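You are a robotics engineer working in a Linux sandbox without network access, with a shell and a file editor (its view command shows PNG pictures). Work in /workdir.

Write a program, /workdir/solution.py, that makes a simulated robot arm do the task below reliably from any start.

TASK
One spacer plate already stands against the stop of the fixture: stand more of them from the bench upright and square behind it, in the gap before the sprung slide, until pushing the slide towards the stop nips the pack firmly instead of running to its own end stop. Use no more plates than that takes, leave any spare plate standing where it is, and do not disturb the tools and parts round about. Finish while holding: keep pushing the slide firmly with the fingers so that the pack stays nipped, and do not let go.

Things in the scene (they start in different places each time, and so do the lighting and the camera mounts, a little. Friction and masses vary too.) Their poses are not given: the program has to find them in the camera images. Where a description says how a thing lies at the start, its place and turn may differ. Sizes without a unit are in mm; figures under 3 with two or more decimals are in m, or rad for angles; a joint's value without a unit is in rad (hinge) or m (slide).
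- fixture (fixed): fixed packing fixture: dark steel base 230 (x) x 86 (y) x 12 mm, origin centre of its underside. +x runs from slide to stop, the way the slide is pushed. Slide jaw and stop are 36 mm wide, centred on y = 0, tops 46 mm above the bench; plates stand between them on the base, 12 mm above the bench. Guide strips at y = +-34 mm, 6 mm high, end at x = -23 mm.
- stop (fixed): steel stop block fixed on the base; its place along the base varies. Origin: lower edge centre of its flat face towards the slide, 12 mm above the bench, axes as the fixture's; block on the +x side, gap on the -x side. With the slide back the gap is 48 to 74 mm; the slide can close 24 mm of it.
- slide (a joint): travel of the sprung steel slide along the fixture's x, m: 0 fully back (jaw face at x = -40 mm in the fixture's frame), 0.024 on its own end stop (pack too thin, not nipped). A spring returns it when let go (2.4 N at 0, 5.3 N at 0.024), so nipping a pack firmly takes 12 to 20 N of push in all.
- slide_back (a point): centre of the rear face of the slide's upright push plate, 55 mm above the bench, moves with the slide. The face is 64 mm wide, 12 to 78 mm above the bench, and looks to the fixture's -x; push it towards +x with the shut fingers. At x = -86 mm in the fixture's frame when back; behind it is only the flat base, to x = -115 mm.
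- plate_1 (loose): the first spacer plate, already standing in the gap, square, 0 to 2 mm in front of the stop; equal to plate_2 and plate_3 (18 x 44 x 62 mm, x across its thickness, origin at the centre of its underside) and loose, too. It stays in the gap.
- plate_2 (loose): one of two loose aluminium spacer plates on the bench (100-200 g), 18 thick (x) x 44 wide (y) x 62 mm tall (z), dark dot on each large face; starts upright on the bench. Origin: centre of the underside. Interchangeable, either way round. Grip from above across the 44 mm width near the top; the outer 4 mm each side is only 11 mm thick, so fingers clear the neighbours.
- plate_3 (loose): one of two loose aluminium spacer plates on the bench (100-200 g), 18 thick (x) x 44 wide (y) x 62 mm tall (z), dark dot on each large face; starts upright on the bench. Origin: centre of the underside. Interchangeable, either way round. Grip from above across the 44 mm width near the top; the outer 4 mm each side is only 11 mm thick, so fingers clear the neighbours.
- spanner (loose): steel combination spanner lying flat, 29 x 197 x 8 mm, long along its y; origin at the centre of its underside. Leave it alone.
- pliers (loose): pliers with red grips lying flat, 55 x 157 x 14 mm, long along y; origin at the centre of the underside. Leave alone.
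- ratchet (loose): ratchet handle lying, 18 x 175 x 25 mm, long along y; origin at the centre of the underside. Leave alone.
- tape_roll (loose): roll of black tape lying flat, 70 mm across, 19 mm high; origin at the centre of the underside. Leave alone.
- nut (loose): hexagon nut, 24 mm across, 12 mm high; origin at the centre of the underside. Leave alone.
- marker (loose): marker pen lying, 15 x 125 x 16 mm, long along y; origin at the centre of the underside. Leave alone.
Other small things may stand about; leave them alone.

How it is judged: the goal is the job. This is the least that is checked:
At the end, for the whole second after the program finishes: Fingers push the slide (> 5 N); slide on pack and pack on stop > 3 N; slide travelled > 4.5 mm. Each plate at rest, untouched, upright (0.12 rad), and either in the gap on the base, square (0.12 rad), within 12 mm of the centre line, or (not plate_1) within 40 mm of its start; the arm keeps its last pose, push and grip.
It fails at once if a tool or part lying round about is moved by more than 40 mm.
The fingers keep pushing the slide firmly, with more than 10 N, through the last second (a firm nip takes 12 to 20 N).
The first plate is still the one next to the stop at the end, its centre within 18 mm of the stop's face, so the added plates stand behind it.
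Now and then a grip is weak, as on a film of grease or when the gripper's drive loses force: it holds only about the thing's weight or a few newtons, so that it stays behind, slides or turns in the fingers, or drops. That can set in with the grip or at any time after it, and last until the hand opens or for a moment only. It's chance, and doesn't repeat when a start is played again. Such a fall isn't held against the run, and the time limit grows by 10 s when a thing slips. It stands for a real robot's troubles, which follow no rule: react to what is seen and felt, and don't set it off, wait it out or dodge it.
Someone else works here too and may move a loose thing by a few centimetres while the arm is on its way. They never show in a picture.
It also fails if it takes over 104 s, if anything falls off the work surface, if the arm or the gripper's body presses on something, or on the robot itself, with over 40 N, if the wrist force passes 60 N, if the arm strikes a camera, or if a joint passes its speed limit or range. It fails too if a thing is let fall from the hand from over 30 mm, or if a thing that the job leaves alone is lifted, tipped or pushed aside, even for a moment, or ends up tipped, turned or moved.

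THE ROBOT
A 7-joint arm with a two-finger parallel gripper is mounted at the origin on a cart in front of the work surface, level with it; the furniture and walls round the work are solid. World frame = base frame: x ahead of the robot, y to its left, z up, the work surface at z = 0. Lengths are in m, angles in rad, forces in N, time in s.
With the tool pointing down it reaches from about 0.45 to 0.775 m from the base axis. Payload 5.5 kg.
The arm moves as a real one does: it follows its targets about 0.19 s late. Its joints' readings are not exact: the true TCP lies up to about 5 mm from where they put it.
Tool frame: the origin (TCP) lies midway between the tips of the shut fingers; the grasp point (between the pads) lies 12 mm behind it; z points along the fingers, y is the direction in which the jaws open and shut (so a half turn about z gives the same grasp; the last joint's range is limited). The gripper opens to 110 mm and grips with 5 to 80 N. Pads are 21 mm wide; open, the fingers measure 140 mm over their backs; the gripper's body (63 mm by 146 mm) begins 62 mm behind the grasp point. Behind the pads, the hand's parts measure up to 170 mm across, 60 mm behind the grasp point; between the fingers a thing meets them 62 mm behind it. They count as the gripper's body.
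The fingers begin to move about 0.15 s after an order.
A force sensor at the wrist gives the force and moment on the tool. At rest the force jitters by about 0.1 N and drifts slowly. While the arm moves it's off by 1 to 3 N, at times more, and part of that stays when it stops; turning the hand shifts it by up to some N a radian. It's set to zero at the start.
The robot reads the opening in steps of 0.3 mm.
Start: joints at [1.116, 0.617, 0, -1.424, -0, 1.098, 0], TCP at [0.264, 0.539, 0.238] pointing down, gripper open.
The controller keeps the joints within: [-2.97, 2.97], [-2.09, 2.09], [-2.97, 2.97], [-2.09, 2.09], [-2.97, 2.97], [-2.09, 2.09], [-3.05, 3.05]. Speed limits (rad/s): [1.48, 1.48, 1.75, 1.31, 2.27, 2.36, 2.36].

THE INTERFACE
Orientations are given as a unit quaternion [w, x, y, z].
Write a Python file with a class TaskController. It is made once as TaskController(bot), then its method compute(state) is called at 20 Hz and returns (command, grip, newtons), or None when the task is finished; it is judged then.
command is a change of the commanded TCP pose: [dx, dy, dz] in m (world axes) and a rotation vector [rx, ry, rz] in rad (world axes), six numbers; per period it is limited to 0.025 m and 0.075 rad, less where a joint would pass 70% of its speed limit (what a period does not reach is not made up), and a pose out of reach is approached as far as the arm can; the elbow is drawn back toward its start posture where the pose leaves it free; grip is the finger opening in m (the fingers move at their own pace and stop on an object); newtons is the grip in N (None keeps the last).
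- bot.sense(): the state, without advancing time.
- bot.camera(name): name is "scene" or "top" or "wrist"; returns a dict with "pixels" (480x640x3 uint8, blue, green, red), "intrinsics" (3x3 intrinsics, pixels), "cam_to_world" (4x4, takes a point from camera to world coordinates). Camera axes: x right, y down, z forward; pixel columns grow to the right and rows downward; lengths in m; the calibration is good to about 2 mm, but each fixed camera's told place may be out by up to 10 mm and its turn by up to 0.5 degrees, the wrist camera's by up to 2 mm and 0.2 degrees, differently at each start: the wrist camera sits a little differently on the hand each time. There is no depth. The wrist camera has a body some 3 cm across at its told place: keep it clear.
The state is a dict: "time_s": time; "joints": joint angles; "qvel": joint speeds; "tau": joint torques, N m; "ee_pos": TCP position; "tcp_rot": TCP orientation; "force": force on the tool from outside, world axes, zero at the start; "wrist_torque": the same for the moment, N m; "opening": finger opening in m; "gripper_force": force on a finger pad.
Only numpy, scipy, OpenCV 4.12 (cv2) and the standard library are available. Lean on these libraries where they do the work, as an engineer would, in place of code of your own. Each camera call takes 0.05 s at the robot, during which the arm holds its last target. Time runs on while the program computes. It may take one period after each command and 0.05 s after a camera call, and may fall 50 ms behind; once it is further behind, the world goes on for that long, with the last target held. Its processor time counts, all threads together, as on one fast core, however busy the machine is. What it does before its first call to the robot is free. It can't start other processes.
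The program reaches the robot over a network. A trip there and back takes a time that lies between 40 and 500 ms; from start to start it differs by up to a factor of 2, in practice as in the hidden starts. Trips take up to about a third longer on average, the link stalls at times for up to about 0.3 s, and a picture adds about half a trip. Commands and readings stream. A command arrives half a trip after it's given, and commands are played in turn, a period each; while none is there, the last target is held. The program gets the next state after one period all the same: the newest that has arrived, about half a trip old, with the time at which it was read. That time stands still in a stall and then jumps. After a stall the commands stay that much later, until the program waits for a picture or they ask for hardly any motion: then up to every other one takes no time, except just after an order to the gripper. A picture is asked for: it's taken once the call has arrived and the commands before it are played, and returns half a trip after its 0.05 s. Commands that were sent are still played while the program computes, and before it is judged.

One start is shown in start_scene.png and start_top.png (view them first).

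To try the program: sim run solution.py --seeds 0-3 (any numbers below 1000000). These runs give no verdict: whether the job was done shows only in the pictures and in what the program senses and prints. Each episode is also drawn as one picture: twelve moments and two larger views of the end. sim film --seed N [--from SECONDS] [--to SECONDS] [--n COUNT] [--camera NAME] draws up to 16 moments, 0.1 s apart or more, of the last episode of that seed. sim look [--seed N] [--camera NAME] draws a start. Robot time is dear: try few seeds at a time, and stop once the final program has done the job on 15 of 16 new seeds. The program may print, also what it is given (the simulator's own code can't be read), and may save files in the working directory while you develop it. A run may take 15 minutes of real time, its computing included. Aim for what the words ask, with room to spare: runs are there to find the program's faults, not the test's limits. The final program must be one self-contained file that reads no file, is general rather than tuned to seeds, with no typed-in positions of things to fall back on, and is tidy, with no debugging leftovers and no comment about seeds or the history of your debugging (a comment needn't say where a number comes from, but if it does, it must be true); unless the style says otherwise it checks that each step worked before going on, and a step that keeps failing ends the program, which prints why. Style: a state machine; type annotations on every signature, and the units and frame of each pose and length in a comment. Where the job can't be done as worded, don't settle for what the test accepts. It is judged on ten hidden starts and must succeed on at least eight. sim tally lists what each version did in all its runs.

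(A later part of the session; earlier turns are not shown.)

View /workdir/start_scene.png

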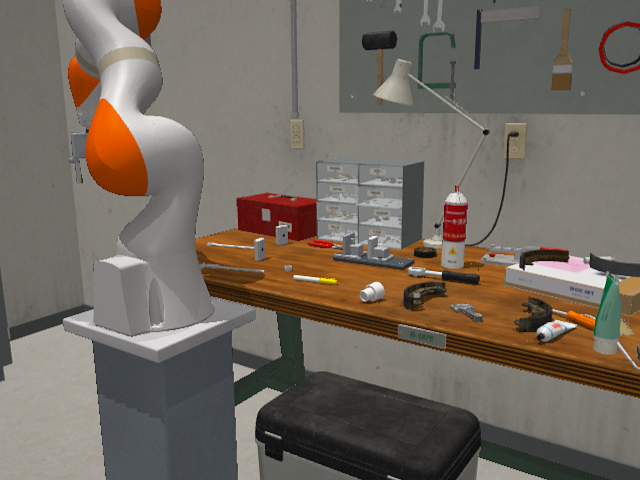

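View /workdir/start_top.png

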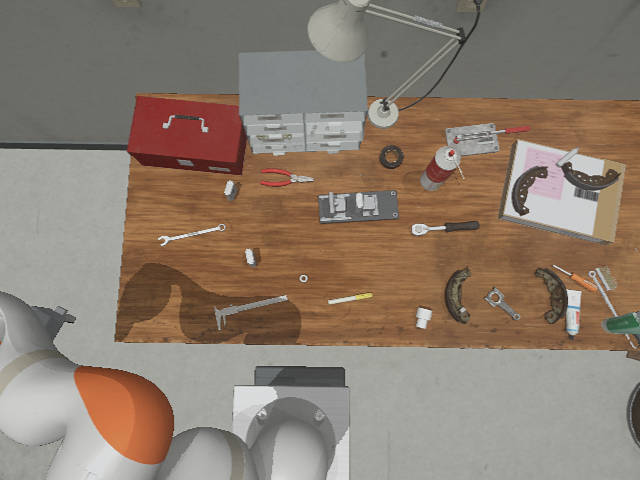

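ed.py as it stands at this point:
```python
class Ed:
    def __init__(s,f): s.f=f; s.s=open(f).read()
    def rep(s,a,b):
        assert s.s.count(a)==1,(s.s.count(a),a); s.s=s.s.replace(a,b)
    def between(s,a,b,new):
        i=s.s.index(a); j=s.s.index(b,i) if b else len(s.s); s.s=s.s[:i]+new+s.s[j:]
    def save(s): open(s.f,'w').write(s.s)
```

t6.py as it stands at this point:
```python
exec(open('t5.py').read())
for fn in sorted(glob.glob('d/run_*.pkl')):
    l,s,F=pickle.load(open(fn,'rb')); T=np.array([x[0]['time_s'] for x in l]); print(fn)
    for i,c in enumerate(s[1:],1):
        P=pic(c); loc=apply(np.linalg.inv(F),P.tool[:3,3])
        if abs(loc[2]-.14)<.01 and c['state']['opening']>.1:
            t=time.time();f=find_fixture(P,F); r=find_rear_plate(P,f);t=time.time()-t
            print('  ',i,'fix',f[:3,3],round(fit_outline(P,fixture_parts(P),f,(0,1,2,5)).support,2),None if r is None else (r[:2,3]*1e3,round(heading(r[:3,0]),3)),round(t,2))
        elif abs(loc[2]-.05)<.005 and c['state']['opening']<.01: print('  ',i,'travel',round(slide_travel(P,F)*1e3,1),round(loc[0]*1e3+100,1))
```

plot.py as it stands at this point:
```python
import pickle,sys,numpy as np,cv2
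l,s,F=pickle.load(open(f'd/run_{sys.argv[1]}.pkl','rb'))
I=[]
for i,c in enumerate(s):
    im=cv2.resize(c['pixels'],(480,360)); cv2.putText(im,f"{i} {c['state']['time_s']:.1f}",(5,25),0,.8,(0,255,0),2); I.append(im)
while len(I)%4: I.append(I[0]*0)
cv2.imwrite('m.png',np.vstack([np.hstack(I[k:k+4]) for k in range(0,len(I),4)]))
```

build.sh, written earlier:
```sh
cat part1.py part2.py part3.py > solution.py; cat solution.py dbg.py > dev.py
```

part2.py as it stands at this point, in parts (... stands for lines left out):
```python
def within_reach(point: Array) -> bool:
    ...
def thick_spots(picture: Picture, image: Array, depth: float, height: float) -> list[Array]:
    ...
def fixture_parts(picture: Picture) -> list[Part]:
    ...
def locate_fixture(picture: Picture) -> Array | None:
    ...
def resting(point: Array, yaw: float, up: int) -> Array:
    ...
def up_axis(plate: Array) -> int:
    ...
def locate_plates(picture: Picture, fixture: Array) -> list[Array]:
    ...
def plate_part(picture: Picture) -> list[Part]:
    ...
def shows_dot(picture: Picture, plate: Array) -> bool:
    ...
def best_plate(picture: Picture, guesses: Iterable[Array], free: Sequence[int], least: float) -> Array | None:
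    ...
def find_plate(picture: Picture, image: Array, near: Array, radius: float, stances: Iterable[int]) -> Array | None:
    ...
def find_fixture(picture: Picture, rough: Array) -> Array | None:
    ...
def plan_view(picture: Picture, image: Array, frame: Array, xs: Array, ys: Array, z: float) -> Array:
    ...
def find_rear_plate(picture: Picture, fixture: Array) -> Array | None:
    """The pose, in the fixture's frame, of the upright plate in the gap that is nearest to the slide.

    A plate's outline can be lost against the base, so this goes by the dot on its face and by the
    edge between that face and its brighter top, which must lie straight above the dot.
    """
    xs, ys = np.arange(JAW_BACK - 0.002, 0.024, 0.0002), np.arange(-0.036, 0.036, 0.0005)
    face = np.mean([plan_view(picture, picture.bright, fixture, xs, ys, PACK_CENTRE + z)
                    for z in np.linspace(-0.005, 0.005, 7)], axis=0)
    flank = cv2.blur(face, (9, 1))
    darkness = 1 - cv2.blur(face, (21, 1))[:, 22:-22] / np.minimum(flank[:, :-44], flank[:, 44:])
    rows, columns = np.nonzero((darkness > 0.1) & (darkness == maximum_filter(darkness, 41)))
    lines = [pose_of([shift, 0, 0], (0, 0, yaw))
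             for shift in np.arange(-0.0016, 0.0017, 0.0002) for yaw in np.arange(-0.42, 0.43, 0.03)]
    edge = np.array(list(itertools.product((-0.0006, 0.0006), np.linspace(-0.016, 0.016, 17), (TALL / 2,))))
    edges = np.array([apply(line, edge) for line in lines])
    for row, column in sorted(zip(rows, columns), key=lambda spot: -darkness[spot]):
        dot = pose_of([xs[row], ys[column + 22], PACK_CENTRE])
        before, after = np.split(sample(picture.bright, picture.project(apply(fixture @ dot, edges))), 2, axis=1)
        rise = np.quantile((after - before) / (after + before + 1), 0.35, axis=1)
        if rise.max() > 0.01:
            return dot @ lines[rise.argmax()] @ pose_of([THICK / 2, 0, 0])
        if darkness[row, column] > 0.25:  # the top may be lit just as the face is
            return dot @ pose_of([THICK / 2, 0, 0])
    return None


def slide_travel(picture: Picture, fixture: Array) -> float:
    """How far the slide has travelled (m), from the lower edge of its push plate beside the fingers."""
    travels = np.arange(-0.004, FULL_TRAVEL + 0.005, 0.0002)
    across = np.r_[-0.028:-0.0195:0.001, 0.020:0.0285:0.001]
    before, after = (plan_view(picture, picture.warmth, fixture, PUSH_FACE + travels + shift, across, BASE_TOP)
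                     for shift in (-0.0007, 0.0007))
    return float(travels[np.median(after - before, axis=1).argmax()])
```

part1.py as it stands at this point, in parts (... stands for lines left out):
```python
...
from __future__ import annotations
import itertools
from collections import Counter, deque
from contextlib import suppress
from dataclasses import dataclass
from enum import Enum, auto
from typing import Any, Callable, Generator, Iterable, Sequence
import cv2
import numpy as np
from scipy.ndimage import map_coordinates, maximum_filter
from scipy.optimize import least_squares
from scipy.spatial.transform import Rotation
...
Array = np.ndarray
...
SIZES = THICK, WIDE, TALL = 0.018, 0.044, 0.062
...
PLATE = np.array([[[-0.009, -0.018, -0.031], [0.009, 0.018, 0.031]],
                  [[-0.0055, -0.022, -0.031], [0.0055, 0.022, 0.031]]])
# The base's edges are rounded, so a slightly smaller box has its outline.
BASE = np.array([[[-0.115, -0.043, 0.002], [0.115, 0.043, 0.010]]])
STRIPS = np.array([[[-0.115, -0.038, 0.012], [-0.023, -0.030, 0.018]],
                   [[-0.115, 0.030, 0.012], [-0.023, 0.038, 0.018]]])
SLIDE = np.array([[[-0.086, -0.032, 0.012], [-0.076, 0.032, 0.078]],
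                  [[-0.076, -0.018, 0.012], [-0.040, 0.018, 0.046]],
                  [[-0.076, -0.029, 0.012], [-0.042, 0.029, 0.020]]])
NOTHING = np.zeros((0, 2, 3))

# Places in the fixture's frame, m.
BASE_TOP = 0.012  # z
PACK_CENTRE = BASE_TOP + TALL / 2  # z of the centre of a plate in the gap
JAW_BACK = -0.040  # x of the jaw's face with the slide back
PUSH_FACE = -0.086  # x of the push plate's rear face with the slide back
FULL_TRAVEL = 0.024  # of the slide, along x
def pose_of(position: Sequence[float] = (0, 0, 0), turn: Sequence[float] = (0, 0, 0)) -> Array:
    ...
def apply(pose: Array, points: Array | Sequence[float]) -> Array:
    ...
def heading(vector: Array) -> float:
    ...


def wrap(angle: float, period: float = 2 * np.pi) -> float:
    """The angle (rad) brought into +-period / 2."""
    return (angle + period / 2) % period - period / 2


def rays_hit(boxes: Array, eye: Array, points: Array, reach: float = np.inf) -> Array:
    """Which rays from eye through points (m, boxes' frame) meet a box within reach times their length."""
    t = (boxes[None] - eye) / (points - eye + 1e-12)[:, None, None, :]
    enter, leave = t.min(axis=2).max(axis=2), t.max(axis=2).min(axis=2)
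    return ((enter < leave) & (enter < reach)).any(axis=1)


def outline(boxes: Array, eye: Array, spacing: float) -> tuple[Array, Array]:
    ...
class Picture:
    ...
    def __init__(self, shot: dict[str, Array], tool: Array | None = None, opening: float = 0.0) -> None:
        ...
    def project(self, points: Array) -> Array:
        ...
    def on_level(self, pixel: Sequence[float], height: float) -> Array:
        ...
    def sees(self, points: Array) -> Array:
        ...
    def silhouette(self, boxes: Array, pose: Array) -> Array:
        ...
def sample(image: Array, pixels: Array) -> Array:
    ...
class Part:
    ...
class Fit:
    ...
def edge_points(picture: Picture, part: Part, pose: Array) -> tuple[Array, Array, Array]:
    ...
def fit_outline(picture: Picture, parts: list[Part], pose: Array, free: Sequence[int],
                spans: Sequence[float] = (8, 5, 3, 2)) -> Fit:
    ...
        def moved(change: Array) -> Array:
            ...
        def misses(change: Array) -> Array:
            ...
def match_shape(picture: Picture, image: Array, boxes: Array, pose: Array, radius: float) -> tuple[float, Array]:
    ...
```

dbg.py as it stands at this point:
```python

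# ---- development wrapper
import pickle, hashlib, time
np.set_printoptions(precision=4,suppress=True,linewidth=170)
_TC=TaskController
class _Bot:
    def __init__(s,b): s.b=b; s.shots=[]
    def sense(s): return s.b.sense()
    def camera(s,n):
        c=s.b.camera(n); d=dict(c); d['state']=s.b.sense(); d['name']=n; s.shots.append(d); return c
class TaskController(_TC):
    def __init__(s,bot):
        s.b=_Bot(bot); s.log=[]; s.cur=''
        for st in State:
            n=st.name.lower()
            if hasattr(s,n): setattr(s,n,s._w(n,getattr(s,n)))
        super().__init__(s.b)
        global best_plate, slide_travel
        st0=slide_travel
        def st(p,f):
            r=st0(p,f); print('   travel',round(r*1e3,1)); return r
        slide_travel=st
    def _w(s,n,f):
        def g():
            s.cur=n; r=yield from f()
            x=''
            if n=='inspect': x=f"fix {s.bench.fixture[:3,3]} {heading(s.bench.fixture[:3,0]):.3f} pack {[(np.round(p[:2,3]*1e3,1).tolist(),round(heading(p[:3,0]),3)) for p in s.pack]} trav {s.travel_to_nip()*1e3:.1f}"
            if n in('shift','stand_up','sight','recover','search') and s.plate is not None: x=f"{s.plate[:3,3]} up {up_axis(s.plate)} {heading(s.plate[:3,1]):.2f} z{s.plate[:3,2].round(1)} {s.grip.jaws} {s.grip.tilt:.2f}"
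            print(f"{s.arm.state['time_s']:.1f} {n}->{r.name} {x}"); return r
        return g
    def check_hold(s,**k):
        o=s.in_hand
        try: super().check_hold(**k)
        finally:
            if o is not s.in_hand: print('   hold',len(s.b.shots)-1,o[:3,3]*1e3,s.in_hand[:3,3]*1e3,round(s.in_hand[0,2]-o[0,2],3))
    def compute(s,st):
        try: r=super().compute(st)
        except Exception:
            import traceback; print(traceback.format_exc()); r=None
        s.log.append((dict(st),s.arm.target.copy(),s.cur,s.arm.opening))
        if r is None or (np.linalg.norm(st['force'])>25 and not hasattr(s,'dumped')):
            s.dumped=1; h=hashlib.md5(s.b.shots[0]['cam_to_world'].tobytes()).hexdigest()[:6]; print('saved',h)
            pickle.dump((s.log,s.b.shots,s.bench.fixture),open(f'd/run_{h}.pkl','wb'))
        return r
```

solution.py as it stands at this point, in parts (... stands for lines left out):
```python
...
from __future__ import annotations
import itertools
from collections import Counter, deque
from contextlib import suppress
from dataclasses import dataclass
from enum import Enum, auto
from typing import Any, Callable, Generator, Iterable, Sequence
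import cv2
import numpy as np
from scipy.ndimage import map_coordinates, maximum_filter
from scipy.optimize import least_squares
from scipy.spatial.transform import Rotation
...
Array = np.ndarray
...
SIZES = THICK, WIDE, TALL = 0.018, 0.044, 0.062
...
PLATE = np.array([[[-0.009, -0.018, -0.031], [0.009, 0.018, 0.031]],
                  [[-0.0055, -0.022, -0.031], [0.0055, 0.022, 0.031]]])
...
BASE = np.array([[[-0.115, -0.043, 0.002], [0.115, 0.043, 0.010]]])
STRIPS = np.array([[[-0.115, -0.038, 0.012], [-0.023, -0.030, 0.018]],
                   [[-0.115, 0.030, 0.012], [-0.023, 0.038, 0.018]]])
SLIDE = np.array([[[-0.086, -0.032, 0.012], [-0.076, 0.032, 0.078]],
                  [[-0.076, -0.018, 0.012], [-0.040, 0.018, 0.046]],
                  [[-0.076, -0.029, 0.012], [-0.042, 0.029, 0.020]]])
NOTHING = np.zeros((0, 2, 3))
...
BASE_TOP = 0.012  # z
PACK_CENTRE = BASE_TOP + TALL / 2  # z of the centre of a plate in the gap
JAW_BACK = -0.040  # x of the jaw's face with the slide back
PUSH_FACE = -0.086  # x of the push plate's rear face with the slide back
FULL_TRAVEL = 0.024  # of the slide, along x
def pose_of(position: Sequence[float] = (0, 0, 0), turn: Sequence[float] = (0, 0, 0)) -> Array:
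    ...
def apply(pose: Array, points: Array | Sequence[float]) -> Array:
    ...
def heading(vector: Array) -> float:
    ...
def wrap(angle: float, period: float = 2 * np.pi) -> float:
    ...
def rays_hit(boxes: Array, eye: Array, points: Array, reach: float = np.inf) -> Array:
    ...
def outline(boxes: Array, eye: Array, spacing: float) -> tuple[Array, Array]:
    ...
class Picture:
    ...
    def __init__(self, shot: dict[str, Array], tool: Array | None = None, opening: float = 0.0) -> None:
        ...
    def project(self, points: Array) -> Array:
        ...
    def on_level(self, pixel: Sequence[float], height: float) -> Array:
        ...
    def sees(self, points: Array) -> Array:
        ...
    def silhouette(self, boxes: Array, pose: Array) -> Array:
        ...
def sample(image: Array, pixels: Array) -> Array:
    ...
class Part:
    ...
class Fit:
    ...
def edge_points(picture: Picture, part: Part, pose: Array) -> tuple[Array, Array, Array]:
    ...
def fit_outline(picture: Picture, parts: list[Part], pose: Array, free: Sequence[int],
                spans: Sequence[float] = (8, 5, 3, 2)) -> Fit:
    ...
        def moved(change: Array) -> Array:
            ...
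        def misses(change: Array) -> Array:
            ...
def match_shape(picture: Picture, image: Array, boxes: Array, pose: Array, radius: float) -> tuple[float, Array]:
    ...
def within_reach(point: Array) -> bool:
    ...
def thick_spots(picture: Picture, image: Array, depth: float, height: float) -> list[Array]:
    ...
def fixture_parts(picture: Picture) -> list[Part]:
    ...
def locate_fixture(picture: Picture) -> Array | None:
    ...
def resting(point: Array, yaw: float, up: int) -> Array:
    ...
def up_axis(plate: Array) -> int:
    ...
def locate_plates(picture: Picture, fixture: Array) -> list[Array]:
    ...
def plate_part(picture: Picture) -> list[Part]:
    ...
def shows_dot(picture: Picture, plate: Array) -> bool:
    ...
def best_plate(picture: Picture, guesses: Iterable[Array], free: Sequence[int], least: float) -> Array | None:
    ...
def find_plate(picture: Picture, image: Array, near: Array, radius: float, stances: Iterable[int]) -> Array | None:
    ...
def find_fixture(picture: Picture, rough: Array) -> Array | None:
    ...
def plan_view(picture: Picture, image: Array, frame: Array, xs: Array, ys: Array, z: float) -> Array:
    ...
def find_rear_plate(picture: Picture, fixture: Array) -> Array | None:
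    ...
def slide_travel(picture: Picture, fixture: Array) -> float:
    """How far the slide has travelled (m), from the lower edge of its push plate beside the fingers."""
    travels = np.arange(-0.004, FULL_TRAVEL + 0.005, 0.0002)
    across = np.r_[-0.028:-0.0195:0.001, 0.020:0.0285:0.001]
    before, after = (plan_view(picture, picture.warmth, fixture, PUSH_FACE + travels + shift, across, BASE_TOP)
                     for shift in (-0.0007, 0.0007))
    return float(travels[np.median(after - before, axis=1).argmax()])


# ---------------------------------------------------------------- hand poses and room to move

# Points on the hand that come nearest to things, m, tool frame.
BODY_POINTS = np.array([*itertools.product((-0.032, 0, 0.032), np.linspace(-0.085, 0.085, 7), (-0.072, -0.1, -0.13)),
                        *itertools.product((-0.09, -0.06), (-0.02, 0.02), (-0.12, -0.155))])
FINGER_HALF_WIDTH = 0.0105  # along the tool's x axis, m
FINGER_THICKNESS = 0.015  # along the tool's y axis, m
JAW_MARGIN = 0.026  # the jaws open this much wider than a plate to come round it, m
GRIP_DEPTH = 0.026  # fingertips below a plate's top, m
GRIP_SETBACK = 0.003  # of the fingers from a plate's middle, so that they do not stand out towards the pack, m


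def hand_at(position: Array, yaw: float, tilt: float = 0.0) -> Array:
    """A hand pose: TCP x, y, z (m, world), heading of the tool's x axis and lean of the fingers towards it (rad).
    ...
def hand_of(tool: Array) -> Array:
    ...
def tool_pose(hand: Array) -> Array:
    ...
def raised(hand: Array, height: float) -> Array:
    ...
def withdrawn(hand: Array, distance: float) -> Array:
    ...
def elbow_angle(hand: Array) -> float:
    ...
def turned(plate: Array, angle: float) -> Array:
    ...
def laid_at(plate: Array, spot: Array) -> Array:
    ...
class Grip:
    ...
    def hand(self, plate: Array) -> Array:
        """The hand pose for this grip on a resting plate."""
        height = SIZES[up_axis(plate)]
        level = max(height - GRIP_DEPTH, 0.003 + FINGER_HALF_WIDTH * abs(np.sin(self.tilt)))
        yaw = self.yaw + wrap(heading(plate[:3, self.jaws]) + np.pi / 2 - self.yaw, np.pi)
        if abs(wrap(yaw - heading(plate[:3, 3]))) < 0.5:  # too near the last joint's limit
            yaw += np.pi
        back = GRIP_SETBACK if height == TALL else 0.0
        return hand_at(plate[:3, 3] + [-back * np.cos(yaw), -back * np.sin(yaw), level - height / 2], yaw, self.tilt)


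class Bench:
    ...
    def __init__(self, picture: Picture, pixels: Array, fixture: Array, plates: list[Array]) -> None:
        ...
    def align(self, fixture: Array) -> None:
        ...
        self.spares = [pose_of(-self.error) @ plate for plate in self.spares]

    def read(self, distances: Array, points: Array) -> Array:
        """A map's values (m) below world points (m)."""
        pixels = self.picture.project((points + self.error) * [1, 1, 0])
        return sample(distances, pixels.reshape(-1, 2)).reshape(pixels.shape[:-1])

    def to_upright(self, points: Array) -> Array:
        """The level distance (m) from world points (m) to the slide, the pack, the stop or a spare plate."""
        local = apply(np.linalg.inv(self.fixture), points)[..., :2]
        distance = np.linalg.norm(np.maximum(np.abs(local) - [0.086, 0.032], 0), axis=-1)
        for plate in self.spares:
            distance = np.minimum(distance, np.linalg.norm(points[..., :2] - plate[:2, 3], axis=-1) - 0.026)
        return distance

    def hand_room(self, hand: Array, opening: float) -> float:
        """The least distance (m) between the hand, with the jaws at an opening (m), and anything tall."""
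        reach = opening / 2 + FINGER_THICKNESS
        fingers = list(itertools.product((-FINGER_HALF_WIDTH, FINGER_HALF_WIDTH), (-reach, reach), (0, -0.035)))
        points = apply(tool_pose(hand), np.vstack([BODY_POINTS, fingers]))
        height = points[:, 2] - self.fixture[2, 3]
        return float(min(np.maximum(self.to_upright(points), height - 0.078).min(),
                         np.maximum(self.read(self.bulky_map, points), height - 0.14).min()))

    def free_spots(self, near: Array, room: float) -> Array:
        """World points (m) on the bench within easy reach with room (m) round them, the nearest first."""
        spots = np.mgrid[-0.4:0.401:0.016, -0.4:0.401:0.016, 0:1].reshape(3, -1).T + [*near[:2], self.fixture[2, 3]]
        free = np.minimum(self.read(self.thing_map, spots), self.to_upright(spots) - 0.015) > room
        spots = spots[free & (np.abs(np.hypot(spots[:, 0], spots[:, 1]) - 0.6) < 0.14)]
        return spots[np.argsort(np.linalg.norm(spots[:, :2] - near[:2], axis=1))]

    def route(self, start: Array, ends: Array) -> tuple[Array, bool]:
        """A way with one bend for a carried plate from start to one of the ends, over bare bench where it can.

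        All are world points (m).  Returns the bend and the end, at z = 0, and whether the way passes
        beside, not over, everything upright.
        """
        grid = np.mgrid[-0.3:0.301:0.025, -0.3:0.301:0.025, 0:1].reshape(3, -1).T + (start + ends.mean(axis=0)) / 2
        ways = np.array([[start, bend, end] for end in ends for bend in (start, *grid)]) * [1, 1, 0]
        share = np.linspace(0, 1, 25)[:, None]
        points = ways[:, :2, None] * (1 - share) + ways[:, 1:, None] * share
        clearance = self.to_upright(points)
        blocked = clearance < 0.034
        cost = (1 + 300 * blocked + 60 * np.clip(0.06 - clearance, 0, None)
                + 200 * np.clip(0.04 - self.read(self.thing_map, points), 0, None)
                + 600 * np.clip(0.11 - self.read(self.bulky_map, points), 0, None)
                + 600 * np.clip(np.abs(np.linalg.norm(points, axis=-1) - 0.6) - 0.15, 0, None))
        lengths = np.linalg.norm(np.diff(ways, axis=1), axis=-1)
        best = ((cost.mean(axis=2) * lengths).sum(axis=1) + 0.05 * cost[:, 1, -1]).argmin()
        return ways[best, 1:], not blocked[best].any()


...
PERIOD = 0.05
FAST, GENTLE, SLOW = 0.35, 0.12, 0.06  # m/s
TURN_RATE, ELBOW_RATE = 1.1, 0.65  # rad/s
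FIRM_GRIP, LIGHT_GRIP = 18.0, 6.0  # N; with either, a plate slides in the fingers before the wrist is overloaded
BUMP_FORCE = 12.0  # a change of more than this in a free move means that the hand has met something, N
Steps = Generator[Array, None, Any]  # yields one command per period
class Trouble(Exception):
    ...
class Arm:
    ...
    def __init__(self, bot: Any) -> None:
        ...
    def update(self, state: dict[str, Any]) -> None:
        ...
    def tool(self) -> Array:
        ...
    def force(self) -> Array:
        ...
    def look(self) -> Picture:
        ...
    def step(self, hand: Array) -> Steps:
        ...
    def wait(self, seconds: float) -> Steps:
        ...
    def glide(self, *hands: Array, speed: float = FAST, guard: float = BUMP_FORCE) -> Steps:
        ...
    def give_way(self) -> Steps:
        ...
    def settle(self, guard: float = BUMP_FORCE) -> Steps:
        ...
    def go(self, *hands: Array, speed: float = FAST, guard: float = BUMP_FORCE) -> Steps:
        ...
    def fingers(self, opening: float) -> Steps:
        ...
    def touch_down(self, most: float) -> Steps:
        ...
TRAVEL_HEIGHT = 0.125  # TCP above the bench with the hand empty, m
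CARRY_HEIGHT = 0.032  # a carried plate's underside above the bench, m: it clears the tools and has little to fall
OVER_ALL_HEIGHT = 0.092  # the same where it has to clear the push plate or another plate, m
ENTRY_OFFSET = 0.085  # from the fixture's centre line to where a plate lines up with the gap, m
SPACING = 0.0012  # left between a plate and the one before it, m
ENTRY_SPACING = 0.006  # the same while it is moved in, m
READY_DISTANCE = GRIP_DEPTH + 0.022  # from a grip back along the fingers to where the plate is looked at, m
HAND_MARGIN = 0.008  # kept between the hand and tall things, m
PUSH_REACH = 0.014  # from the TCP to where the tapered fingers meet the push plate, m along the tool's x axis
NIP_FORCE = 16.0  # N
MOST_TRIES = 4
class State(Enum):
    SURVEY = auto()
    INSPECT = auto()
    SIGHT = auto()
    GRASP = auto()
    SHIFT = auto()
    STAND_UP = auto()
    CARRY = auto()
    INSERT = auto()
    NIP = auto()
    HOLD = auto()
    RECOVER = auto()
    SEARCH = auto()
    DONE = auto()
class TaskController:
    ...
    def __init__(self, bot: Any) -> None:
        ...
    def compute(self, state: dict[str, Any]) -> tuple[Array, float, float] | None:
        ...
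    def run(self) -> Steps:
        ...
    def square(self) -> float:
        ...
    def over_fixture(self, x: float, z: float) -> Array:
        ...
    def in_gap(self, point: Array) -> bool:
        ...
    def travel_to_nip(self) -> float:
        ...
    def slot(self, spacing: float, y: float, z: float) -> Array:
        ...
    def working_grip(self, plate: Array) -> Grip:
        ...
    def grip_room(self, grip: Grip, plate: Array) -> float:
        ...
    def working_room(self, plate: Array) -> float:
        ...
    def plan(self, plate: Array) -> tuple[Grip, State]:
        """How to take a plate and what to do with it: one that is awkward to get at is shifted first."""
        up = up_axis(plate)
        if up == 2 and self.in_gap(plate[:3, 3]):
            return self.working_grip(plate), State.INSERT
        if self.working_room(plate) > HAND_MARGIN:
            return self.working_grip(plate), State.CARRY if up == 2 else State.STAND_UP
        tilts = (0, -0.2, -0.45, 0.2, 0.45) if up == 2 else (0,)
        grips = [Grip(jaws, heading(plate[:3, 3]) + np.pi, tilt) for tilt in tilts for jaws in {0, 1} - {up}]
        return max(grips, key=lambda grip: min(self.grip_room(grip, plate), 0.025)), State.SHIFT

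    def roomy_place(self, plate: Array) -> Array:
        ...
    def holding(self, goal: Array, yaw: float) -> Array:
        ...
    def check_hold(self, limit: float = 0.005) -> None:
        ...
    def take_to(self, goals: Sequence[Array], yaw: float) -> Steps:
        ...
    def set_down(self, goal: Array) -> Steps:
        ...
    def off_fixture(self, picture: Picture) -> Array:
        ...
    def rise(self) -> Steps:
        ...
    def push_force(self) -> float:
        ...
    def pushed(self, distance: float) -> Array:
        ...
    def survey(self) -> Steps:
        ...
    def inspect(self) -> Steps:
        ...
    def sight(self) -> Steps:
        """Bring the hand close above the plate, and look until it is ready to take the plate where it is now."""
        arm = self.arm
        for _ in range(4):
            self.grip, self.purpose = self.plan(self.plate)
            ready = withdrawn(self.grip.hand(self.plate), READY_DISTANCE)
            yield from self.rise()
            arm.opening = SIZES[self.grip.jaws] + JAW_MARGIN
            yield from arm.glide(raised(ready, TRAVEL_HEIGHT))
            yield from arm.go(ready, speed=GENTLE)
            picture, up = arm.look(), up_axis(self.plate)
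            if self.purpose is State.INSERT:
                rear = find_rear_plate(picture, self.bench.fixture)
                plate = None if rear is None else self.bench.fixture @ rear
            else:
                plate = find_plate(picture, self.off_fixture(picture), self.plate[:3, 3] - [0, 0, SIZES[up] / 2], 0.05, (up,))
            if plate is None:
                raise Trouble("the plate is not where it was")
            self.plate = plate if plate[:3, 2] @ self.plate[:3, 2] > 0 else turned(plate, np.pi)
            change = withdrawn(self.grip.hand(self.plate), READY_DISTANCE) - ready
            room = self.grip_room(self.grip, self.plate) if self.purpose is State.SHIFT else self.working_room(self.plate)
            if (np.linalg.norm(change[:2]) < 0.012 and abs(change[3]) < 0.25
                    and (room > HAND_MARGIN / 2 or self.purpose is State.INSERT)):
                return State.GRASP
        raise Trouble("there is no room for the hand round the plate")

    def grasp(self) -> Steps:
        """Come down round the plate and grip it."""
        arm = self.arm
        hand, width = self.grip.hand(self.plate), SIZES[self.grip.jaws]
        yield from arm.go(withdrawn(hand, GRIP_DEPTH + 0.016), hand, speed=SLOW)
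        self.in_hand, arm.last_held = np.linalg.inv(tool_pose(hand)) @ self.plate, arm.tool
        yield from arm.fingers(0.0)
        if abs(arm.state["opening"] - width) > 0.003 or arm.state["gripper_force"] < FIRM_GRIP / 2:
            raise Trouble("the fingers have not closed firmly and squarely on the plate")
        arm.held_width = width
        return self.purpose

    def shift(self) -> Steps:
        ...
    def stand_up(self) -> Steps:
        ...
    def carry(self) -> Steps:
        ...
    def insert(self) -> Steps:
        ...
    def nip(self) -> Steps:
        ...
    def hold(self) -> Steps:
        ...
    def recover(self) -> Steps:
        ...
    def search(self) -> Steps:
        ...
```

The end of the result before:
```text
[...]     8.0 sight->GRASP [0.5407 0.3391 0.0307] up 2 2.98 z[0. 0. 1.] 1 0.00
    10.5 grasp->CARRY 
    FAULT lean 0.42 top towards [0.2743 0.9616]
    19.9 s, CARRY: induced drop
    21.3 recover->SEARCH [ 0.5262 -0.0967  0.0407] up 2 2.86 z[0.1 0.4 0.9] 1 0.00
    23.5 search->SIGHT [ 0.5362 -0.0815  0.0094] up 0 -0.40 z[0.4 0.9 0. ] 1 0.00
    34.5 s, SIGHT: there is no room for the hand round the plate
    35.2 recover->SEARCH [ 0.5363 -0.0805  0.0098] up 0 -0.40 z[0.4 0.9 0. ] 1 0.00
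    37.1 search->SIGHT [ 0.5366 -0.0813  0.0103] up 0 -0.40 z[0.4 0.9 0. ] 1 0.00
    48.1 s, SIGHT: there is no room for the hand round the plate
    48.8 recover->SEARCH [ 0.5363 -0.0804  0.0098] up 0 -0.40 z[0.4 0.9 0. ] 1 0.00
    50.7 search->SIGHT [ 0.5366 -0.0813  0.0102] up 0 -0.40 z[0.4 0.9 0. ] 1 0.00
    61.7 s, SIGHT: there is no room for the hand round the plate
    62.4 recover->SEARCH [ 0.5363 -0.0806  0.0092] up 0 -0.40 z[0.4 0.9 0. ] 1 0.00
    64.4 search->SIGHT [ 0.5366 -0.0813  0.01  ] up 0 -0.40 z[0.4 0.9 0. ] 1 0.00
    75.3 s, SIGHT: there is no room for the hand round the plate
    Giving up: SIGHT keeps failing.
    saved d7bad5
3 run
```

```bash
cd /workdir; python3 - <<'E'
from ed import Ed
e=Ed('part2.py')
e.between("    for row, column in sorted(zip(rows, columns)","def slide_travel",'''    dots = [(darkness[row, column], pose_of([xs[row], ys[column + 22], PACK_CENTRE])) for row, column in zip(rows, columns)]
    dots.sort(key=lambda dot: -dot[0])
    to_centre = pose_of([THICK / 2, 0, 0])
    for _, dot in dots:
        before, after = np.split(sample(picture.bright, picture.project(apply(fixture @ dot, edges))), 2, axis=1)
        rise = np.quantile((after - before) / (after + before + 1), 0.35, axis=1)
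        if rise.max() > 0.01 and dot[0, 3] > JAW_BACK - 0.001:
            return dot @ lines[rise.argmax()] @ to_centre
    # The top may be lit just as the face is; then a clear dot near the centre line has to do.
    return next((dot @ to_centre for depth, dot in dots if depth > 0.25 and abs(dot[1, 3]) < 0.01), None)


''')
e.save()
e=Ed('part1.py')
e.rep("NOTHING = np","""# All that may stand up from the base: the slide, the pack wherever it is, and the stop.
UPRIGHTS = np.vstack([SLIDE, [[[-0.076, -0.005, 0.012], [-0.062, 0.005, 0.064]],
                              [[-0.040, -0.026, 0.012], [0.034, 0.026, 0.074]],
                              [[0.008, -0.030, 0.012], [0.080, 0.030, 0.046]]]])
NOTHING = np""")
e.rep("def rays_hit(",'''def distance_to(boxes: Array, points: Array) -> Array:
    """The distance (m) from each point to the nearest box, in the same frame; points may leave out z."""
    points, boxes = points[..., None, :], boxes[..., :points.shape[-1]]
    return np.linalg.norm(points - np.clip(points, boxes[:, 0], boxes[:, 1]), axis=-1).min(axis=-1)


def rays_hit(''')
e.save()
e=Ed('part3.py')
e.between("BODY_POINTS","FINGER_HALF_WIDTH =",'''BODY_POINTS = np.array([*itertools.product(np.linspace(-0.032, 0.032, 7), np.linspace(-0.085, 0.085, 15), (-0.072,)),
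                        *itertools.product((-0.032, 0.032), np.linspace(-0.073, 0.073, 13), (-0.09, -0.11, -0.13)),
                        *itertools.product((-0.09, -0.06), (-0.02, 0, 0.02), (-0.12, -0.155))])  # the last: its camera
''')
e.rep("0.003 + FINGER_HALF_WIDTH * abs(np.sin(self.tilt)))","0.007, 0.003 + FINGER_HALF_WIDTH * abs(np.sin(self.tilt)))")
e.between("    def to_upright(","    def free_spots",'''    def to_upright(self, points: Array, axes: int = 2) -> Array:
        """The distance (m) from world points (m) to what stands on the fixture or to a spare plate.

        It is measured on the level with two axes, and in space with three.
        """
        shapes = [(UPRIGHTS, self.fixture)] + [(PLATE, plate) for plate in self.spares]
        return np.min([distance_to(boxes, apply(np.linalg.inv(pose), points)[..., :axes])
                       for boxes, pose in shapes], axis=0)

    def hand_room(self, hand: Array, opening: float) -> float:
        """The least distance (m) between the hand, with the jaws at an opening (m), and the fixture or anything tall."""
        reach = opening / 2 + FINGER_THICKNESS
        fingers = list(itertools.product((-FINGER_HALF_WIDTH, FINGER_HALF_WIDTH), (-reach, reach), (0, -0.025, -0.05)))
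        points = apply(tool_pose(hand), np.vstack([BODY_POINTS, fingers]))
        local = apply(np.linalg.inv(self.fixture), points)
        return float(min(self.to_upright(points, 3).min(), distance_to(np.vstack([BASE, STRIPS]), local).min(),
                         np.maximum(self.read(self.bulky_map, points), local[:, 2] - BULKY_HEIGHT).min()))

''')
e.rep("JAW_MARGIN = 0.026","BULKY_HEIGHT = 0.14  # how high the hand keeps over a bulky thing such as a toolbox, m\nJAW_MARGIN = 0.026")
e.between("        tilts = (0, -0.2","        return max(grips",'''        grips = [Grip(jaws, heading(plate[:3, 3]) + np.pi, tilt)
                 for tilt in (0, -0.2, 0.2, -0.45, 0.45) for jaws in {0, 1, 2} - {up}]
''')
e.between("            room = self.grip_room(self.grip, self.plate) if","    def grasp(",'''            if np.linalg.norm(change[:2]) > 0.012 or abs(change[3]) > 0.25:
                continue
            if self.purpose is State.SHIFT:
                if self.grip_room(self.grip, self.plate) < HAND_MARGIN / 4:
                    raise Trouble("there is no room for the hand round the plate")
                return State.GRASP
            if self.purpose is State.INSERT or self.working_room(self.plate) > HAND_MARGIN / 2:
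                return State.GRASP
        raise Trouble("the plate is somewhere else at each look")

''')
e.rep("blocked = clearance < 0.034","blocked = clearance < 0.036")
e.save()
E
sh build.sh; python3 t6.py | grep fix | sed 's/.*array//' | paste - - - -; cat > t8.py <<'E'
exec(open('t5.py').read())
class B:
    def sense(s): return l[0][0]
for h,p,y in (('b777cd',[.6001,-.1928,0],-2.92+np.pi/2),('d7bad5',[.5363,-.0805,0],-.4+np.pi/2)):
    l,s,F=pickle.load(open(f'd/run_{h}.pkl','rb')); P=Picture(s[0]); f=locate_fixture(P); T=TaskController(B())
    T.bench=Bench(P,s[0]['pixels'],f,locate_plates(P,f)[:2]); T.bench.align(F); T.bench.fixture=F; T.bench.spares.pop(0)
    for dy in (0,.4,.8,1.2,1.57):
        pl=resting(np.array(p),y+dy,0); g,u=T.plan(pl); t=time.time(); r=T.roomy_place(pl)
        print(g,u,round(T.grip_room(g,pl),4),r[:3,3],r[:3,2],round(time.time()-t,2))
E
python3 t8.py
```

```text
([11.6,  3. ]), -0.0) 0.08	([-9. ,  0.5]), -0.0) 0.08	([-29.2,   0. ]), -0.0) 0.08	([20.2, -0.5]), -0.0) 0.08
([0.4, 0. ]), -0.0) 0.08	([-19.6,   0. ]), -0.0) 0.09	([20.4,  3. ]), -0.0) 0.08	([-0.404,  1.27 ]), 0.03) 0.08
([-20.2,   0.5]), -0.0) 0.08	([19.,  2.]), -0.0) 0.08	([-1.4,  1. ]), -0.0) 0.09	([-21.8,   0. ]), -0.0) 0.08
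([23.596, -2.23 ]), 0.03) 0.09	([23.796, -2.23 ]), 0.03) 0.09	([23.796, -2.23 ]), 0.03) 0.09	([1.6, 1. ]), -0.0) 0.1
([-19. ,   0.5]), -0.0) 0.09	([-0.8,  3. ]), -0.0) 0.08	([-0.6,  3. ]), -0.0) 0.08	([-1.,  3.]), -0.0) 0.08
([-0.8,  3. ]), -0.0) 0.09	([11.2,  2.5]), -0.0) 0.09	([-9. , -0.5]), -0.0) 0.09	([-29.2,  -1. ]), -0.0) 0.09
([12.2,  2.5]), -0.0) 0.09	([-8.2,  1.5]), -0.0) 0.08	([-29.6,   1.5]), -0.0) 0.09	([4.6, 0.5]), -0.0) 0.08
([22.2, -3. ]), -0.0) 0.09	([2.2, 1. ]), -0.0) 0.09	([-18. ,   0.5]), -0.0) 0.09	([7.4, 3. ]), -0.0) 0.09
Grip(jaws=2, yaw=2.8307292311126826, tilt=0.2) State.SHIFT 0.0339 [ 0.6641 -0.1608  0.0105] [0.2353 0.9719 0.    ] 0.02
Grip(jaws=2, yaw=2.8307292311126826, tilt=0.45) State.SHIFT 0.0134 [ 0.6641 -0.1608  0.0105] [0.2353 0.9719 0.    ] 0.02
Grip(jaws=1, yaw=2.8307292311126826, tilt=0.45) State.SHIFT 0.0112 [ 0.6641 -0.1608  0.0105] [ 0.2353  0.9719 -0.    ] 0.02
Grip(jaws=1, yaw=2.8307292311126826, tilt=0.2) State.SHIFT 0.0264 [ 0.6641 -0.1608  0.0105] [-0.2353 -0.9719  0.    ] 0.02
Grip(jaws=1, yaw=2.8307292311126826, tilt=0.2) State.SHIFT 0.0348 [ 0.6641 -0.1608  0.0105] [-0.2353 -0.9719  0.    ] 0.02
Grip(jaws=2, yaw=2.992602409650566, tilt=-0.45) State.SHIFT 0.0232 [ 0.4883 -0.0165  0.0096] [-0.0338 -0.9994  0.    ] 0.01
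Grip(jaws=2, yaw=2.992602409650566, tilt=-0.45) State.SHIFT 0.0171 [ 0.4883 -0.0165  0.0096] [-0.0338 -0.9994  0.    ] 0.01
Grip(jaws=2, yaw=2.992602409650566, tilt=-0.45) State.SHIFT 0.0015 [ 0.4883 -0.0165  0.0096] [-0.0338 -0.9994  0.    ] 0.01
Grip(jaws=1, yaw=2.992602409650566, tilt=-0.45) State.SHIFT 0.0083 [ 0.4883 -0.0165  0.0096] [-0.0338 -0.9994 -0.    ] 0.01
Grip(jaws=1, yaw=2.992602409650566, tilt=-0.45) State.SHIFT 0.0245 [ 0.4883 -0.0165  0.0096] [-0.0338 -0.9994 -0.    ] 0.01
```

```bash
cd /workdir; python3 - <<'E'
from ed import Ed
e=Ed('part3.py')
e.between("        return float(min(self.to_upright(points, 3)","    def free_spots",'''        tools = np.maximum(self.read(self.thing_map, points) + 0.003, local[:, 2] - TOOL_HEIGHT)  # the map overstates them
        bulky = np.maximum(self.read(self.bulky_map, points), local[:, 2] - BULKY_HEIGHT)
        return float(np.min([tools, bulky, self.to_upright(points, 3), distance_to(np.vstack([BASE, STRIPS]), local)]))

''')
e.rep("and the fixture or anything tall.","and the things round it.")
e.rep("BULKY_HEIGHT = 0.14  # how high the hand keeps over a bulky thing such as a toolbox, m","TOOL_HEIGHT, BULKY_HEIGHT = 0.025, 0.14  # taken as the heights of a lying tool and of a thing like a toolbox, m")
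e.save()
E
sh build.sh; cat dev.py fault.py > devf.py; sim run devf.py --seeds 3,5,7 | grep -v -e '  travel' -e drawn -e survey  -e 'nip->'
```

```text
seed 3: ran (54.18 s, 2.14 s of it while the program computed)
  peaks (forces smoothed over 0.04 s; joint_speed as a share of its limit): {'wrist_N': 3.32, 'joint_speed': 0.5}; upsets: ['plate_2 was moved 25 mm at 1.9 s']
  printed:
    4.5 inspect->SIGHT fix [ 0.5108 -0.2266  0.0015] -1.446 pack [([4.4, 0.5], -0.0)] trav 36.4
    10.0 sight->GRASP [0.4356 0.2394 0.0306] up 2 -2.82 z[0. 0. 1.] 1 0.00
    12.5 grasp->CARRY 
    FAULT lean 0.42 top towards [-0.6203  0.7843]
    22.2 s, CARRY: induced drop
    23.7 recover->SEARCH [ 0.5976 -0.1659  0.0412] up 2 -2.47 z[-0.3  0.3  0.9] 1 0.00
    26.1 search->SIGHT [ 0.584  -0.1474  0.0117] up 0 0.62 z[-0.6  0.8  0. ] 1 0.00
    29.8 s, SIGHT: the plate is not where it was
    30.5 recover->SEARCH [ 0.584  -0.1474  0.0117] up 0 0.62 z[-0.6  0.8  0. ] 2 0.45
    33.7 search->SIGHT [ 0.5845 -0.1471  0.0108] up 0 0.62 z[-0.6  0.8  0. ] 2 0.45
    37.4 s, SIGHT: the plate is not where it was
    38.1 recover->SEARCH [ 0.5845 -0.1471  0.0108] up 0 0.62 z[-0.6  0.8  0. ] 2 0.45
    41.3 search->SIGHT [ 0.5846 -0.1471  0.0109] up 0 0.62 z[-0.6  0.8  0. ] 2 0.45
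    45.1 s, SIGHT: the plate is not where it was
    45.7 recover->SEARCH [ 0.5846 -0.1471  0.0109] up 0 0.62 z[-0.6  0.8  0. ] 2 0.45
    48.9 search->SIGHT [ 0.5846 -0.1471  0.011 ] up 0 0.62 z[-0.6  0.8  0. ] 2 0.45
    52.7 s, SIGHT: the plate is not where it was
    Giving up: SIGHT keeps failing.
    saved b777cd
seed 5: ran (86.49 s, 1.83 s of it while the program computed)
  peaks (forces smoothed over 0.04 s; joint_speed as a share of its limit): {'wrist_N': 3.3, 'joint_speed': 0.69}
  printed:
    4.2 inspect->SIGHT fix [ 0.5803 -0.1494 -0.0024] -1.695 pack [([-0.8, 3.0], -0.0)] trav 31.2
    7.4 sight->GRASP [0.5061 0.3369 0.0294] up 2 2.77 z[0. 0. 1.] 1 0.00
    9.7 grasp->CARRY 
    FAULT lean 0.42 top towards [0.4554 0.8903]
    18.6 s, CARRY: induced drop
    20.0 recover->SEARCH [ 0.4943 -0.1039  0.0398] up 2 2.67 z[0.2 0.4 0.9] 1 0.00
    22.0 search->SIGHT [ 0.5083 -0.0763  0.0087] up 0 -0.48 z[0.5 0.9 0. ] 1 0.00
    33.3 s, SIGHT: the arm cannot reach a pose
    33.9 recover->SEARCH [ 0.5083 -0.0763  0.0087] up 0 -0.48 z[0.5 0.9 0. ] 2 -0.45
    39.9 search->SIGHT [ 0.5088 -0.0763  0.0095] up 0 -0.48 z[0.5 0.9 0. ] 2 -0.45
    50.7 s, SIGHT: the arm cannot reach a pose
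    51.3 recover->SEARCH [ 0.5088 -0.0763  0.0095] up 0 -0.48 z[0.5 0.9 0. ] 2 -0.45
    57.1 search->SIGHT [ 0.5087 -0.0765  0.0085] up 0 -0.47 z[0.5 0.9 0. ] 2 -0.45
    67.8 s, SIGHT: the arm cannot reach a pose
    68.4 recover->SEARCH [ 0.5087 -0.0765  0.0085] up 0 -0.47 z[0.5 0.9 0. ] 2 -0.45
    74.1 search->SIGHT [ 0.5088 -0.0765  0.0084] up 0 -0.47 z[0.5 0.9 0. ] 2 -0.45
    84.9 s, SIGHT: the arm cannot reach a pose
    Giving up: SIGHT keeps failing.
    saved 8f07d4
seed 7: ran (83.13 s, 1.94 s of it while the program computed)
  peaks (forces smoothed over 0.04 s; joint_speed as a share of its limit): {'wrist_N': 3.29, 'joint_speed': 0.48}
  printed:
    4.6 inspect->SIGHT fix [ 0.6083 -0.1376  0.0007] -1.826 pack [([7.2, 3.0], -0.0)] trav 39.2
    8.0 sight->GRASP [0.5407 0.3392 0.0308] up 2 2.98 z[0. 0. 1.] 1 0.00
    10.6 grasp->CARRY 
    FAULT lean -0.42 top towards [-0.1637 -0.9865]
    19.7 s, CARRY: induced drop
    21.2 recover->SEARCH [ 0.5289 -0.0787  0.0387] up 2 2.98 z[-0.1 -0.4  0.9] 1 0.00
    23.5 search->SIGHT [ 0.5305 -0.0995  0.0102] up 0 3.07 z[-0.1 -1.   0. ] 1 0.00
    33.6 s, SIGHT: the arm cannot reach a pose
    34.2 recover->SEARCH [ 0.5305 -0.0995  0.0102] up 0 3.07 z[-0.1 -1.   0. ] 2 -0.45
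    39.4 search->SIGHT [ 0.5304 -0.0994  0.0098] up 0 3.07 z[-0.1 -1.   0. ] 2 -0.45
    49.6 s, SIGHT: the arm cannot reach a pose
    50.2 recover->SEARCH [ 0.5304 -0.0994  0.0098] up 0 3.07 z[-0.1 -1.   0. ] 2 -0.45
    55.4 search->SIGHT [ 0.5304 -0.0993  0.0099] up 0 3.07 z[-0.1 -1.   0. ] 2 -0.45
    65.6 s, SIGHT: the arm cannot reach a pose
    66.2 recover->SEARCH [ 0.5304 -0.0993  0.0099] up 0 3.07 z[-0.1 -1.   0. ] 2 -0.45
    71.4 search->SIGHT [ 0.5305 -0.0993  0.01  ] up 0 3.07 z[-0.1 -1.   0. ] 2 -0.45
    81.5 s, SIGHT: the arm cannot reach a pose
    Giving up: SIGHT keeps failing.
    saved d7bad5
3 run
```

```bash
cd /workdir; python3 plot.py b777cd
```

View /workdir/m.png

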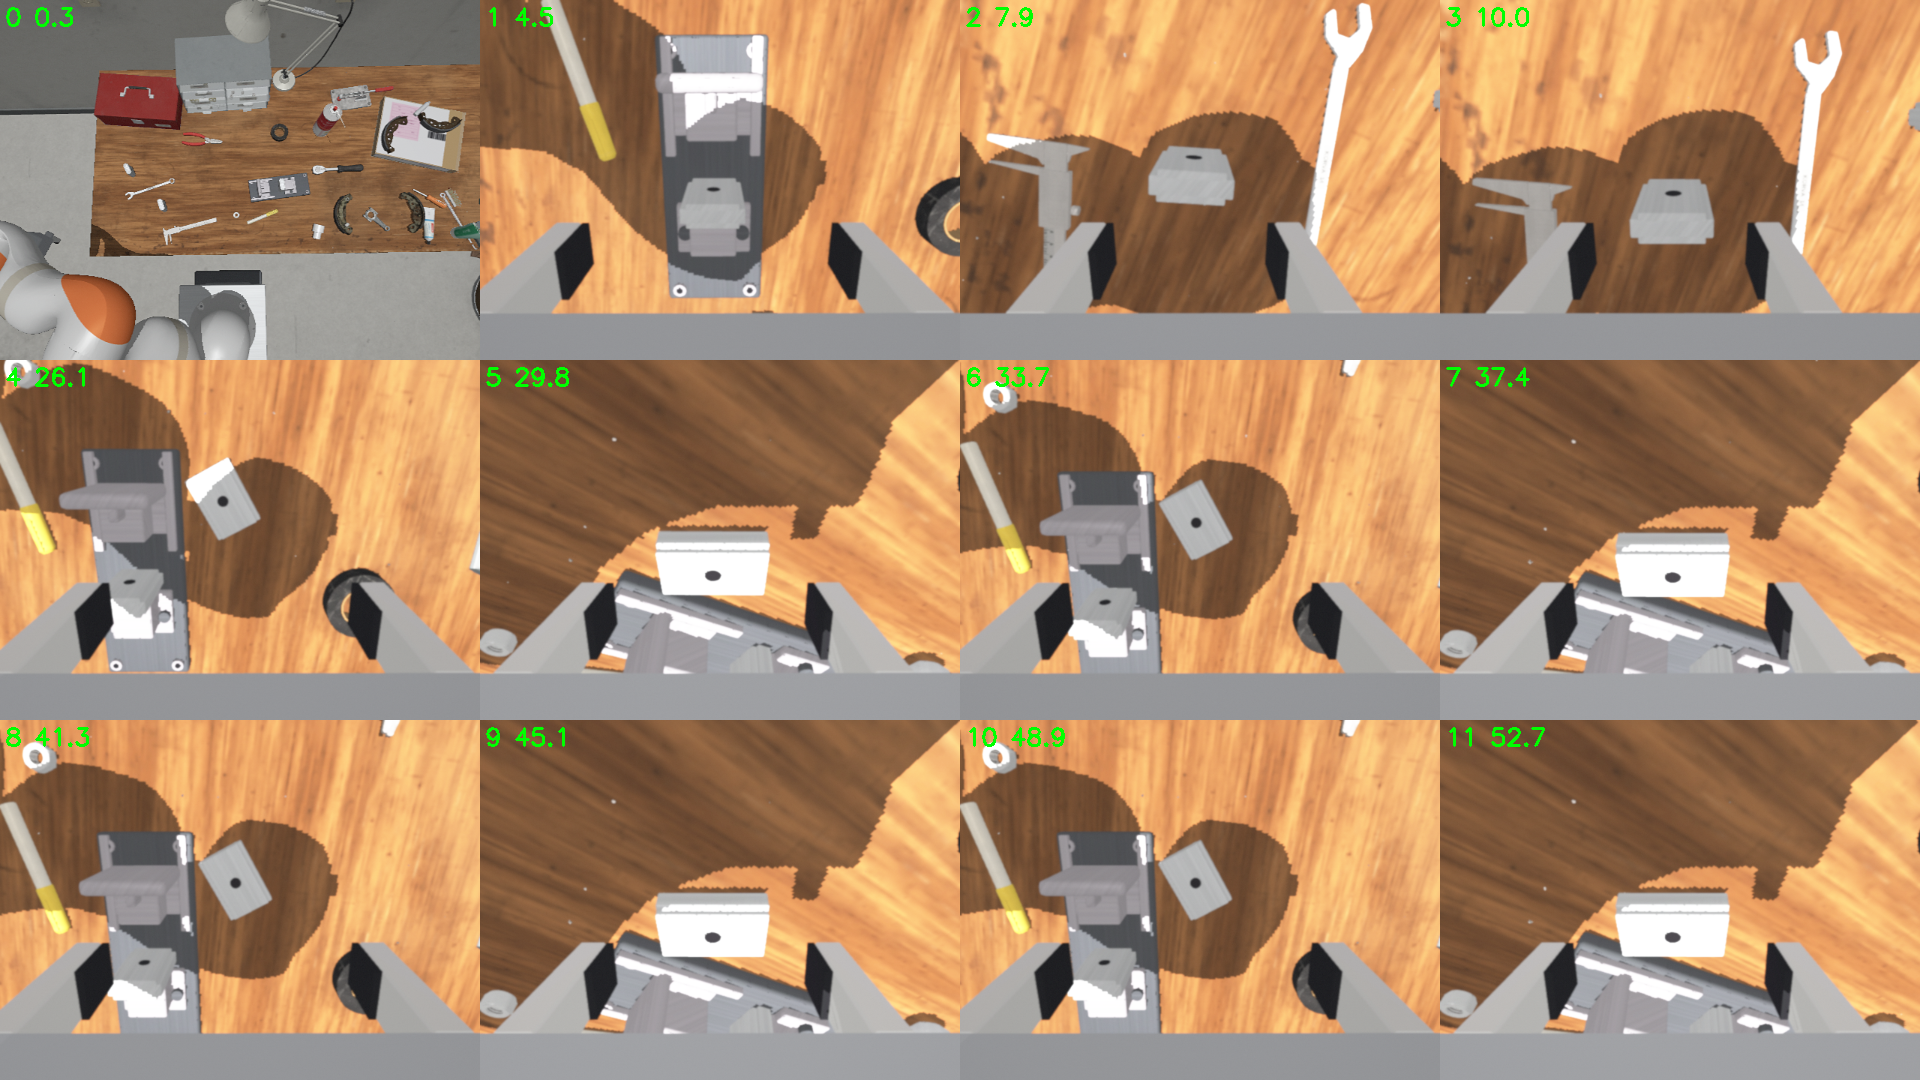

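```bash
cd /workdir; cat > t9.py <<'E'
exec(open('t5.py').read())
class B:
    def sense(s): return l[0][0]
l,s,F=pickle.load(open(f'd/run_b777cd.pkl','rb')); P=Picture(s[0]); f=locate_fixture(P); T=TaskController(B())
T.bench=Bench(P,s[0]['pixels'],f,locate_plates(P,f)[:2]); T.bench.align(F); T.bench.fixture=F; T.bench.spares.pop(0)
P=pic(s[5]); im=T.off_fixture(P)
g=resting(np.array([.584,-.1474,.002]),0.62+np.pi/2,0)
print(match_shape(P,im,PLATE,g,.05)); f=fit_outline(P,plate_part(P),g,(0,1,2,3)); print(f,shows_dot(P,f.pose))
cv2.imwrite('m.png',im*255)
E
python3 t9.py
```

View /workdir/m.png

```text
(0.9224768877029419, array([[-0.    , -0.8139,  0.581 ,  0.5853],
       [ 0.    , -0.581 , -0.8139, -0.147 ],
       [ 1.    ,  0.    ,  0.    ,  0.011 ],
       [ 0.    ,  0.    ,  0.    ,  1.    ]]))
Fit(pose=array([[-0.    , -0.8156,  0.5786,  0.5851],
       [ 0.    , -0.5786, -0.8156, -0.1471],
       [ 1.    , -0.    ,  0.    ,  0.0111],
       [ 0.    ,  0.    ,  0.    ,  1.    ]]), support=1.0) True
[ WARN:0@0.650] global loadsave.cpp:1063 imwrite_ Unsupported depth image for selected encoder is fallbacked to CV_8U.
```

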